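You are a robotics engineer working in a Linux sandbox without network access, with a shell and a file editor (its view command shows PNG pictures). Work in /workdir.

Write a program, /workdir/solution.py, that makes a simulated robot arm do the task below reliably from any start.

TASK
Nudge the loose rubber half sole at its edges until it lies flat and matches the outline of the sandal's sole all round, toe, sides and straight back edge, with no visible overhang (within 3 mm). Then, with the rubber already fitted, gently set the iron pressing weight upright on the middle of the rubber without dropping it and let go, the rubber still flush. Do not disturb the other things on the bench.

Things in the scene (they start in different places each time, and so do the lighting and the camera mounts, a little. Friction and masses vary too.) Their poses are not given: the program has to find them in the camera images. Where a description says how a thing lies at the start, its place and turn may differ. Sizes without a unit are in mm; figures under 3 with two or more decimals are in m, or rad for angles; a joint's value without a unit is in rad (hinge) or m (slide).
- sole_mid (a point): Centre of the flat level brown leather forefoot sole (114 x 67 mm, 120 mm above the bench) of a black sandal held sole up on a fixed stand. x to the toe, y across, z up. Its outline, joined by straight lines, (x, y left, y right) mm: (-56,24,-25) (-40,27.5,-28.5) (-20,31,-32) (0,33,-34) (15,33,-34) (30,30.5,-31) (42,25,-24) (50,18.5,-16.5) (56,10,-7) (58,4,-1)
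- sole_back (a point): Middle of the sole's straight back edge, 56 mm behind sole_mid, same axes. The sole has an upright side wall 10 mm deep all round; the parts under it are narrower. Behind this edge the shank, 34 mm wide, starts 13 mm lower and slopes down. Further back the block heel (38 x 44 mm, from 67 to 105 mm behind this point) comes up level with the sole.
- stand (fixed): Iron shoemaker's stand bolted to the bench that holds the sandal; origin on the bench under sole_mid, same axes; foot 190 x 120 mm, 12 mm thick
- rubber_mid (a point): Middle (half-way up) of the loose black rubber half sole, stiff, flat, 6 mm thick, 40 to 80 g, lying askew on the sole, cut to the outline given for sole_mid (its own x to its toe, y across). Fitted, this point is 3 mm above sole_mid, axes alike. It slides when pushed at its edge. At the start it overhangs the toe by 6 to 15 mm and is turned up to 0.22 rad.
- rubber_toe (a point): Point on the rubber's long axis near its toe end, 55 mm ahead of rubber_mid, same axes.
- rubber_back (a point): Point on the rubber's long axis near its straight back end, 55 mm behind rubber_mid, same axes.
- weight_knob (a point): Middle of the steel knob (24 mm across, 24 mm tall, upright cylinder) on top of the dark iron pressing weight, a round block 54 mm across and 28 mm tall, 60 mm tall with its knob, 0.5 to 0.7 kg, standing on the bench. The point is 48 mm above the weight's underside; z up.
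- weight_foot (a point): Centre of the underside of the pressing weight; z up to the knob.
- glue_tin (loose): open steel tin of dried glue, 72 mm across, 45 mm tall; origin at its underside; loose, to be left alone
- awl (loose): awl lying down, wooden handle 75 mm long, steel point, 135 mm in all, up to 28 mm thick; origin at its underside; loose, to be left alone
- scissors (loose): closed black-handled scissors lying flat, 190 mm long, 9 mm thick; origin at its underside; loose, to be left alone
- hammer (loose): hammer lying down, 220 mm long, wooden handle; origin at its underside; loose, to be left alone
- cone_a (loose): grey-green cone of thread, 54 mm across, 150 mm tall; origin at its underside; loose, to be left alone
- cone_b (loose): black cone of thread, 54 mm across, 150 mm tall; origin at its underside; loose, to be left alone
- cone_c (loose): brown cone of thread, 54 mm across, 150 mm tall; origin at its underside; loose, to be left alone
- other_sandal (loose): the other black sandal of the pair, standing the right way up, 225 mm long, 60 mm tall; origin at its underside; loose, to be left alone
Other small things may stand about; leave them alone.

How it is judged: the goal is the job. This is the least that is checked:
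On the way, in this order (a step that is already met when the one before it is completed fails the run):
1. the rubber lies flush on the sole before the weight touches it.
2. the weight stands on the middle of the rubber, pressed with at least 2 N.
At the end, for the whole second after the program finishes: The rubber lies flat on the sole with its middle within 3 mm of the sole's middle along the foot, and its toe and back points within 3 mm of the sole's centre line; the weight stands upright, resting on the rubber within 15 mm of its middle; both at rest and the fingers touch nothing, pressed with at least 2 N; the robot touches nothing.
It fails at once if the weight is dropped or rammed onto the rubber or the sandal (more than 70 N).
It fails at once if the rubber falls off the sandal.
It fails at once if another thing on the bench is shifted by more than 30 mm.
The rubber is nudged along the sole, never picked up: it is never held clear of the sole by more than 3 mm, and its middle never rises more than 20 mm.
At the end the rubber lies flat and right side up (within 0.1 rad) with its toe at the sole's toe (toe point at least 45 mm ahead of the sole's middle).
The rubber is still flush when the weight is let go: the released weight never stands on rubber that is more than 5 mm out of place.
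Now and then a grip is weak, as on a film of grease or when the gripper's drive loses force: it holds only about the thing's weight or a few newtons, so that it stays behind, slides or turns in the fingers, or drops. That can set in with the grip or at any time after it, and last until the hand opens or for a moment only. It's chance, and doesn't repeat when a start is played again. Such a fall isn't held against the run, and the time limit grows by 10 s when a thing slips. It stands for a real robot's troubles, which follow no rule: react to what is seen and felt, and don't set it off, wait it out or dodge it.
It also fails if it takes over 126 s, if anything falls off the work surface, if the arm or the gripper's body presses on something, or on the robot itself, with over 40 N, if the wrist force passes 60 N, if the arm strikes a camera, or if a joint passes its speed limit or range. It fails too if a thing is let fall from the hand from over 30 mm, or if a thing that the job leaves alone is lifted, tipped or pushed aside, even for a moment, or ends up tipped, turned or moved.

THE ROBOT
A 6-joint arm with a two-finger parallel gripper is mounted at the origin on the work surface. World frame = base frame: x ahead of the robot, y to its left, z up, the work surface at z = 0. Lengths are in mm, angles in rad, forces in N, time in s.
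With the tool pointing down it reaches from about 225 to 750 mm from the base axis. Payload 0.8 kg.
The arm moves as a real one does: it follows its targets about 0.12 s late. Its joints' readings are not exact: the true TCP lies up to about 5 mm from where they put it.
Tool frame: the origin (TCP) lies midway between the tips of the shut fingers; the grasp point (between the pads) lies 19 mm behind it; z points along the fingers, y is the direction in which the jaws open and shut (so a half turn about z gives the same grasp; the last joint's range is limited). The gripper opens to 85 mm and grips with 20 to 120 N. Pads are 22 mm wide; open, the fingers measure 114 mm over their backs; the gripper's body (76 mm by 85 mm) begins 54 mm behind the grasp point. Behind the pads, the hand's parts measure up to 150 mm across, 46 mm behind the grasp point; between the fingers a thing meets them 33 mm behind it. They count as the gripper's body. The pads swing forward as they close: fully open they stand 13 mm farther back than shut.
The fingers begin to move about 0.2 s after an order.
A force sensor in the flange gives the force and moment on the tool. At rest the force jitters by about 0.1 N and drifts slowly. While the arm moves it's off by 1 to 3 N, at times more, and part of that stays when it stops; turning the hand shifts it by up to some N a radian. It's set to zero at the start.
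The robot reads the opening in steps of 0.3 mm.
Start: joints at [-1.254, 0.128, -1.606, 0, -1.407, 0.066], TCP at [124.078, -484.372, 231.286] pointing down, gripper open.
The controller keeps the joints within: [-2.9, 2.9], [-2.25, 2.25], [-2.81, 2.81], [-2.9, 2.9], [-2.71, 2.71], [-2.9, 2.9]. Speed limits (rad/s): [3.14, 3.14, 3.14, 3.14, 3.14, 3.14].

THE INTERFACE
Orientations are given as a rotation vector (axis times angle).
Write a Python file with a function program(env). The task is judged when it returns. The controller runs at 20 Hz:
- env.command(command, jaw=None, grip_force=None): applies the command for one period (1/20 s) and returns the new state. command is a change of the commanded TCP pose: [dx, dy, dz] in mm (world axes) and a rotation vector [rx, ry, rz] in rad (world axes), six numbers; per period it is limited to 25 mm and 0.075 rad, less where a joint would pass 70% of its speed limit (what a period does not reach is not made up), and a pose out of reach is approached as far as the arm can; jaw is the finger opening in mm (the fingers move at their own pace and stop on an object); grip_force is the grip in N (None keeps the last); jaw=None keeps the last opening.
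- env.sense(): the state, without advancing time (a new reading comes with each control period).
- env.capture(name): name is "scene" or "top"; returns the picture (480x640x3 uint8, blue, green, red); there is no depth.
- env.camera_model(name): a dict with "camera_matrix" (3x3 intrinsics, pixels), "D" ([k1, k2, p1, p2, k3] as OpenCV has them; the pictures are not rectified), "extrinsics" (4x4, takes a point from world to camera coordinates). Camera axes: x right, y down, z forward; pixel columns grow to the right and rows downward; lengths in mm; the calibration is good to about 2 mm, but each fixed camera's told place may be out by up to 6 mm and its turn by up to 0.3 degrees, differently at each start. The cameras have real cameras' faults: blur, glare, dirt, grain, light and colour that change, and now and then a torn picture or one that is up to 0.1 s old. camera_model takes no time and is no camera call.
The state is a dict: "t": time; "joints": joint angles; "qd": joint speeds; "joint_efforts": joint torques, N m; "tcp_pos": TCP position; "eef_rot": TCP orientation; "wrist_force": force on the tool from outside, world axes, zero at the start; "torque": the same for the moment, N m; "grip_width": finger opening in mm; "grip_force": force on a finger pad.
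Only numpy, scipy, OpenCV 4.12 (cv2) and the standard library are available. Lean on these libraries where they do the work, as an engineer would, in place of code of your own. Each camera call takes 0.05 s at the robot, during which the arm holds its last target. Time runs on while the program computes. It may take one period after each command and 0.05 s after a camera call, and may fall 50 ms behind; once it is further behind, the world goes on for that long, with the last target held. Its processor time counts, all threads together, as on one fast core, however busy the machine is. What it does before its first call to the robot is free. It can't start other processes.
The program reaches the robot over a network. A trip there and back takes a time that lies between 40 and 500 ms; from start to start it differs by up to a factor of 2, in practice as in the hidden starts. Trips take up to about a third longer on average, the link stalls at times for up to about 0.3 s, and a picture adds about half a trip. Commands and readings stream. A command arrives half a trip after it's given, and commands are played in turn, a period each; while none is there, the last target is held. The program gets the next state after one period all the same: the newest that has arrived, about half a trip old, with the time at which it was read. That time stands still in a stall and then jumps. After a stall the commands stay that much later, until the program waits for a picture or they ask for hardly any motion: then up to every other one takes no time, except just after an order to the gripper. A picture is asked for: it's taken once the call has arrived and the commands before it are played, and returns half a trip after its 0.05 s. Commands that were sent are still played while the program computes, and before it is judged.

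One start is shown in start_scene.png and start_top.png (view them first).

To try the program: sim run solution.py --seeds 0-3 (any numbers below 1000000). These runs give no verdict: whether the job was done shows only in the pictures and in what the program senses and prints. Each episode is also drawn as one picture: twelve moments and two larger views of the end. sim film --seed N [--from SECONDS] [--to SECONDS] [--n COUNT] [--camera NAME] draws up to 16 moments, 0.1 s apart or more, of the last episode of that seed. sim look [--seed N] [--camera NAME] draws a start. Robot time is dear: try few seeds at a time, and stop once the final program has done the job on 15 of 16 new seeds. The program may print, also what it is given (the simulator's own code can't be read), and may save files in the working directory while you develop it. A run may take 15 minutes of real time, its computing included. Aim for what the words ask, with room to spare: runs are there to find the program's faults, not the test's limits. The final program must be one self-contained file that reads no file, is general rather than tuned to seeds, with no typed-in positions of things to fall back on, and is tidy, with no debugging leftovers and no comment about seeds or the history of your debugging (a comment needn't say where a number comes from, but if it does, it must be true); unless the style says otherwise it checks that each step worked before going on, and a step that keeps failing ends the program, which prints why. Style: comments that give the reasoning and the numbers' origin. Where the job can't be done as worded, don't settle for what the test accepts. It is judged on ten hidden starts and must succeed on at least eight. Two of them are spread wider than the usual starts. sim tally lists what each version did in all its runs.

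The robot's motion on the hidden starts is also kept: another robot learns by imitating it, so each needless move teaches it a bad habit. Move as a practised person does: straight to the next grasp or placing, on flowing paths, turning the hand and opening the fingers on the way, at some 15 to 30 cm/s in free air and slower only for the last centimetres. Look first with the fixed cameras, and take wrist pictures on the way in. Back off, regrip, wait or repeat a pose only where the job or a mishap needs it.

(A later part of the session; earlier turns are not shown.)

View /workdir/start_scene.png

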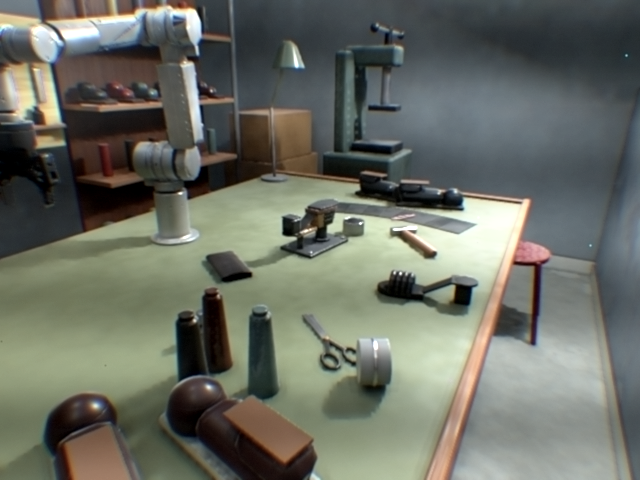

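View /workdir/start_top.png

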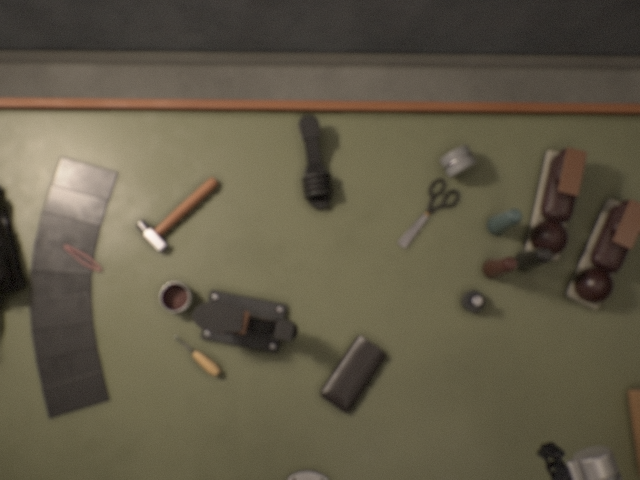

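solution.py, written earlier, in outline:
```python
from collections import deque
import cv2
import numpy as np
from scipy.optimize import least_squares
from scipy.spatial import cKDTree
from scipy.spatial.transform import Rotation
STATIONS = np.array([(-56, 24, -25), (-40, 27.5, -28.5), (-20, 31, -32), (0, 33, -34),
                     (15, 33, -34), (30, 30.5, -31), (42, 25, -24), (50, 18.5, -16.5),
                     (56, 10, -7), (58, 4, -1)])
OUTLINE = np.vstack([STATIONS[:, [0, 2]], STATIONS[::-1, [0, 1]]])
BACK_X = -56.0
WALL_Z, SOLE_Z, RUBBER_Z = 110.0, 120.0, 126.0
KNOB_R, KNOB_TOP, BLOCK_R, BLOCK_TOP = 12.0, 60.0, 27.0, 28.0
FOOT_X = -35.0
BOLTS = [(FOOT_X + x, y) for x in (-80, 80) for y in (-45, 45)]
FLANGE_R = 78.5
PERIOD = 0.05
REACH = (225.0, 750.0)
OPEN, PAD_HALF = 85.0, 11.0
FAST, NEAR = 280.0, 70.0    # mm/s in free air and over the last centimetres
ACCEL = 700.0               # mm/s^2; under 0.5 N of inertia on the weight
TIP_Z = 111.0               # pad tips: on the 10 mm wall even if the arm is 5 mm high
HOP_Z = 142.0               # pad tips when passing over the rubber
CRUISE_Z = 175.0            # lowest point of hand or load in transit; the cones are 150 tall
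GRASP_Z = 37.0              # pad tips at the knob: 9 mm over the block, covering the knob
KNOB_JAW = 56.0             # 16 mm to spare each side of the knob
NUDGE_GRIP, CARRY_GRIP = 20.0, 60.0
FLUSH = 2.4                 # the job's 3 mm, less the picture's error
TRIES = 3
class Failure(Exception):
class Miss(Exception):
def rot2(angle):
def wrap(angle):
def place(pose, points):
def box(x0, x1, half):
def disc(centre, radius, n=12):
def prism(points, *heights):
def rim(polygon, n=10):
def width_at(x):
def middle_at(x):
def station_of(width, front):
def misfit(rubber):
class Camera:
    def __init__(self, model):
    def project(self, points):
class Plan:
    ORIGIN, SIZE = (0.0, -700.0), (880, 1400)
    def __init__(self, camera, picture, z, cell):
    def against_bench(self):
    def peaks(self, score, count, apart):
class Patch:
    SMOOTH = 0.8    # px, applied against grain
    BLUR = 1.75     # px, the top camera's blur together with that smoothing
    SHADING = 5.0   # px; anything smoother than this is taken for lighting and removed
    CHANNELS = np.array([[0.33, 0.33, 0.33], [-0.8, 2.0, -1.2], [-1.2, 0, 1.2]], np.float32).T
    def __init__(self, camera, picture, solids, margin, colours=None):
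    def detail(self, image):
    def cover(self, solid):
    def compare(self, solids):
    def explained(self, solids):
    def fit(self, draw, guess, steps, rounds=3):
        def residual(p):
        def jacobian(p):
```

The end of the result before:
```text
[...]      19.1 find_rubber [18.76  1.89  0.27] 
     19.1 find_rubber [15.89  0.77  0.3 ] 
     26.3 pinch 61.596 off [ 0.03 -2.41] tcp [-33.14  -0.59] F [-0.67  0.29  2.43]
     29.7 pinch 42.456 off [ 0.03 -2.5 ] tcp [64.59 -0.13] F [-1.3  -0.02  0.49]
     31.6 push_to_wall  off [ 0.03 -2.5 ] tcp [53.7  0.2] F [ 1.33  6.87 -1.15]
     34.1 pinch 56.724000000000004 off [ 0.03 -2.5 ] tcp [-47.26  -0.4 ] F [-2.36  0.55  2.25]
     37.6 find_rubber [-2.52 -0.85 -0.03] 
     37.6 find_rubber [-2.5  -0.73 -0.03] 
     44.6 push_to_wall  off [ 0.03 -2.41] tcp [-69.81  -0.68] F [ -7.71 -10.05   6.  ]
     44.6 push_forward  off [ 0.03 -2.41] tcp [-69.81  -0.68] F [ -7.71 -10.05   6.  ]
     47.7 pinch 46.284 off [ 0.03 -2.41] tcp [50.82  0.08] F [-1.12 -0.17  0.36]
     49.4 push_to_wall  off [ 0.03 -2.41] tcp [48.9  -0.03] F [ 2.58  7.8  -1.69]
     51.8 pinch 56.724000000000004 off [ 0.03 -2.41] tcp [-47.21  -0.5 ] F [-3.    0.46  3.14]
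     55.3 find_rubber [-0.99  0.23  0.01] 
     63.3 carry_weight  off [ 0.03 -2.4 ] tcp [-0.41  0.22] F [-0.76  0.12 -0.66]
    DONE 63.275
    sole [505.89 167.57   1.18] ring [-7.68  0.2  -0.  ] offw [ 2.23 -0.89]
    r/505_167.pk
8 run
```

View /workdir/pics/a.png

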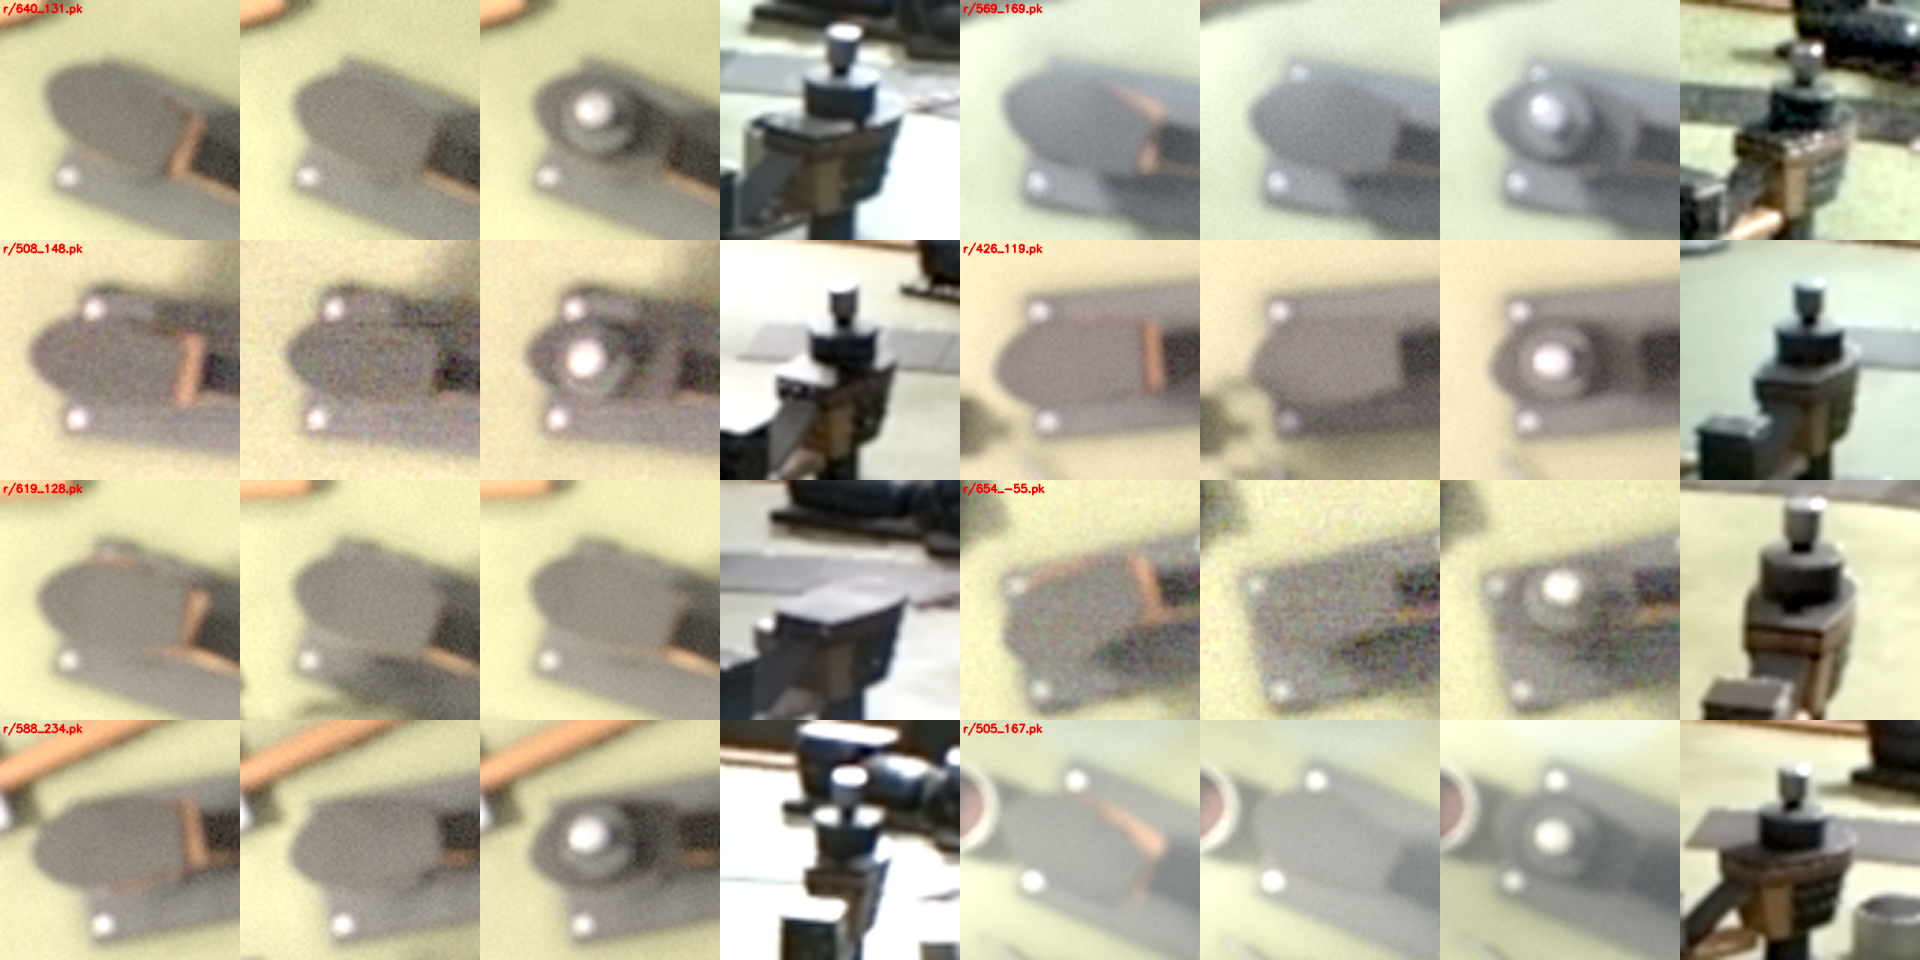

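```bash
cd /workdir; cat > br.py <<'E'
import pickle,glob
from solution import *
np.set_printoptions(suppress=True,precision=2,linewidth=200)
def brown(cam,pic,so):
    def med(P,z):
        px=cam.project(prism(place(so,P),z)).round().astype(int);return np.median(cv2.blur(pic,(3,3))[px[:,1],px[:,0]],0)
    grey=med(np.vstack([disc((5,0),r,16) for r in(5,10,15)]),126);bench=med(rim(box(-150,100,85),12),0)
    c=np.cross(grey,bench);c=c/np.linalg.norm(c);return (c*np.sign(c[2])).astype(np.float32)
rows=[]
for f in sorted(glob.glob('r/*.pk')):
    so,off,L,P,sc,sc2,cv,sm,col=pickle.load(open(f,'rb'));cam=Camera.__new__(Camera);cam.__dict__=cv
    draw=lambda r:sandal_solids(so,r)[9:]
    print(f);colours=None;row=[]
    for i,p in enumerate(P[:-1]):
        p=p.astype(np.float32);c=brown(cam,p,so)
        class B(Patch):CHANNELS=c[:,None];SHADING=10.
        pa=B(cam,p,[[prism(place(so,OUTLINE),120)]],8,colours)
        m=pa.cover(prism(place(so,OUTLINE*[1.15,1.25]),110,126)).reshape(-1,1);pa.weight=m
        if i:pa.trust=np.array([1,1,1,1,1,300,1])[:,None]*1.
        def cmp(r): return (pa.compare(draw(r))[0]*m).ravel().astype(float)
        g=np.array([10.,0,0]) if i==0 else np.zeros(3);S=np.array([1,1,.02])
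        if i==0: sig=cmp(g).std()
        r=least_squares(lambda q:np.r_[cmp(g+(q-10)*S),(q-10)*(0.3 if i==0 else 3)*np.sqrt((cmp(g)**2).sum()/m.sum())*0],np.full(3,10.),diff_step=.04).x;r=g+(r-10)*S
        if i==0:colours=pa.compare(draw(r))[1];print('   col',colours.ravel(),c)
        print('  ',i,r,round(misfit(r),1),'cost',int((cmp(np.zeros(3))**2).sum()),int((cmp(r)**2).sum()))
        if i<5:row.append(cv2.resize(np.clip(100+pa.target.reshape(pa.shape)*20,0,255).astype(np.uint8),(200,150)))
    rows.append(np.hstack(row+[row[0]*0]*(5-len(row))))
cv2.imwrite('pics/a.png',np.hstack([np.vstack(rows[:6]),np.vstack(rows[6:12])]))
E
python3 br.py
```

View /workdir/pics/a.png

```text
r/426_119.pk
Traceback (most recent call last):
  File "/workdir/br.py", line 17, in <module>
    pa=B(cam,p,[[prism(place(so,OUTLINE),120)]],8,colours)
  File "/workdir/solution.py", line 184, in __init__
    self.target = self.detail(image @ self.CHANNELS)
                  ~~~~~~~~~~~^^^^^^^^^^^^^^^^^^^^^^^
  File "/workdir/solution.py", line 189, in detail
    image = image - cv2.GaussianBlur(image, (0, 0), self.SHADING)
            ~~~~~~^~~~~~~~~~~~~~~~~~~~~~~~~~~~~~~~~~~~~~~~~~~~~~~
ValueError: operands could not be broadcast together with shapes (46,66,1) (46,66)
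```

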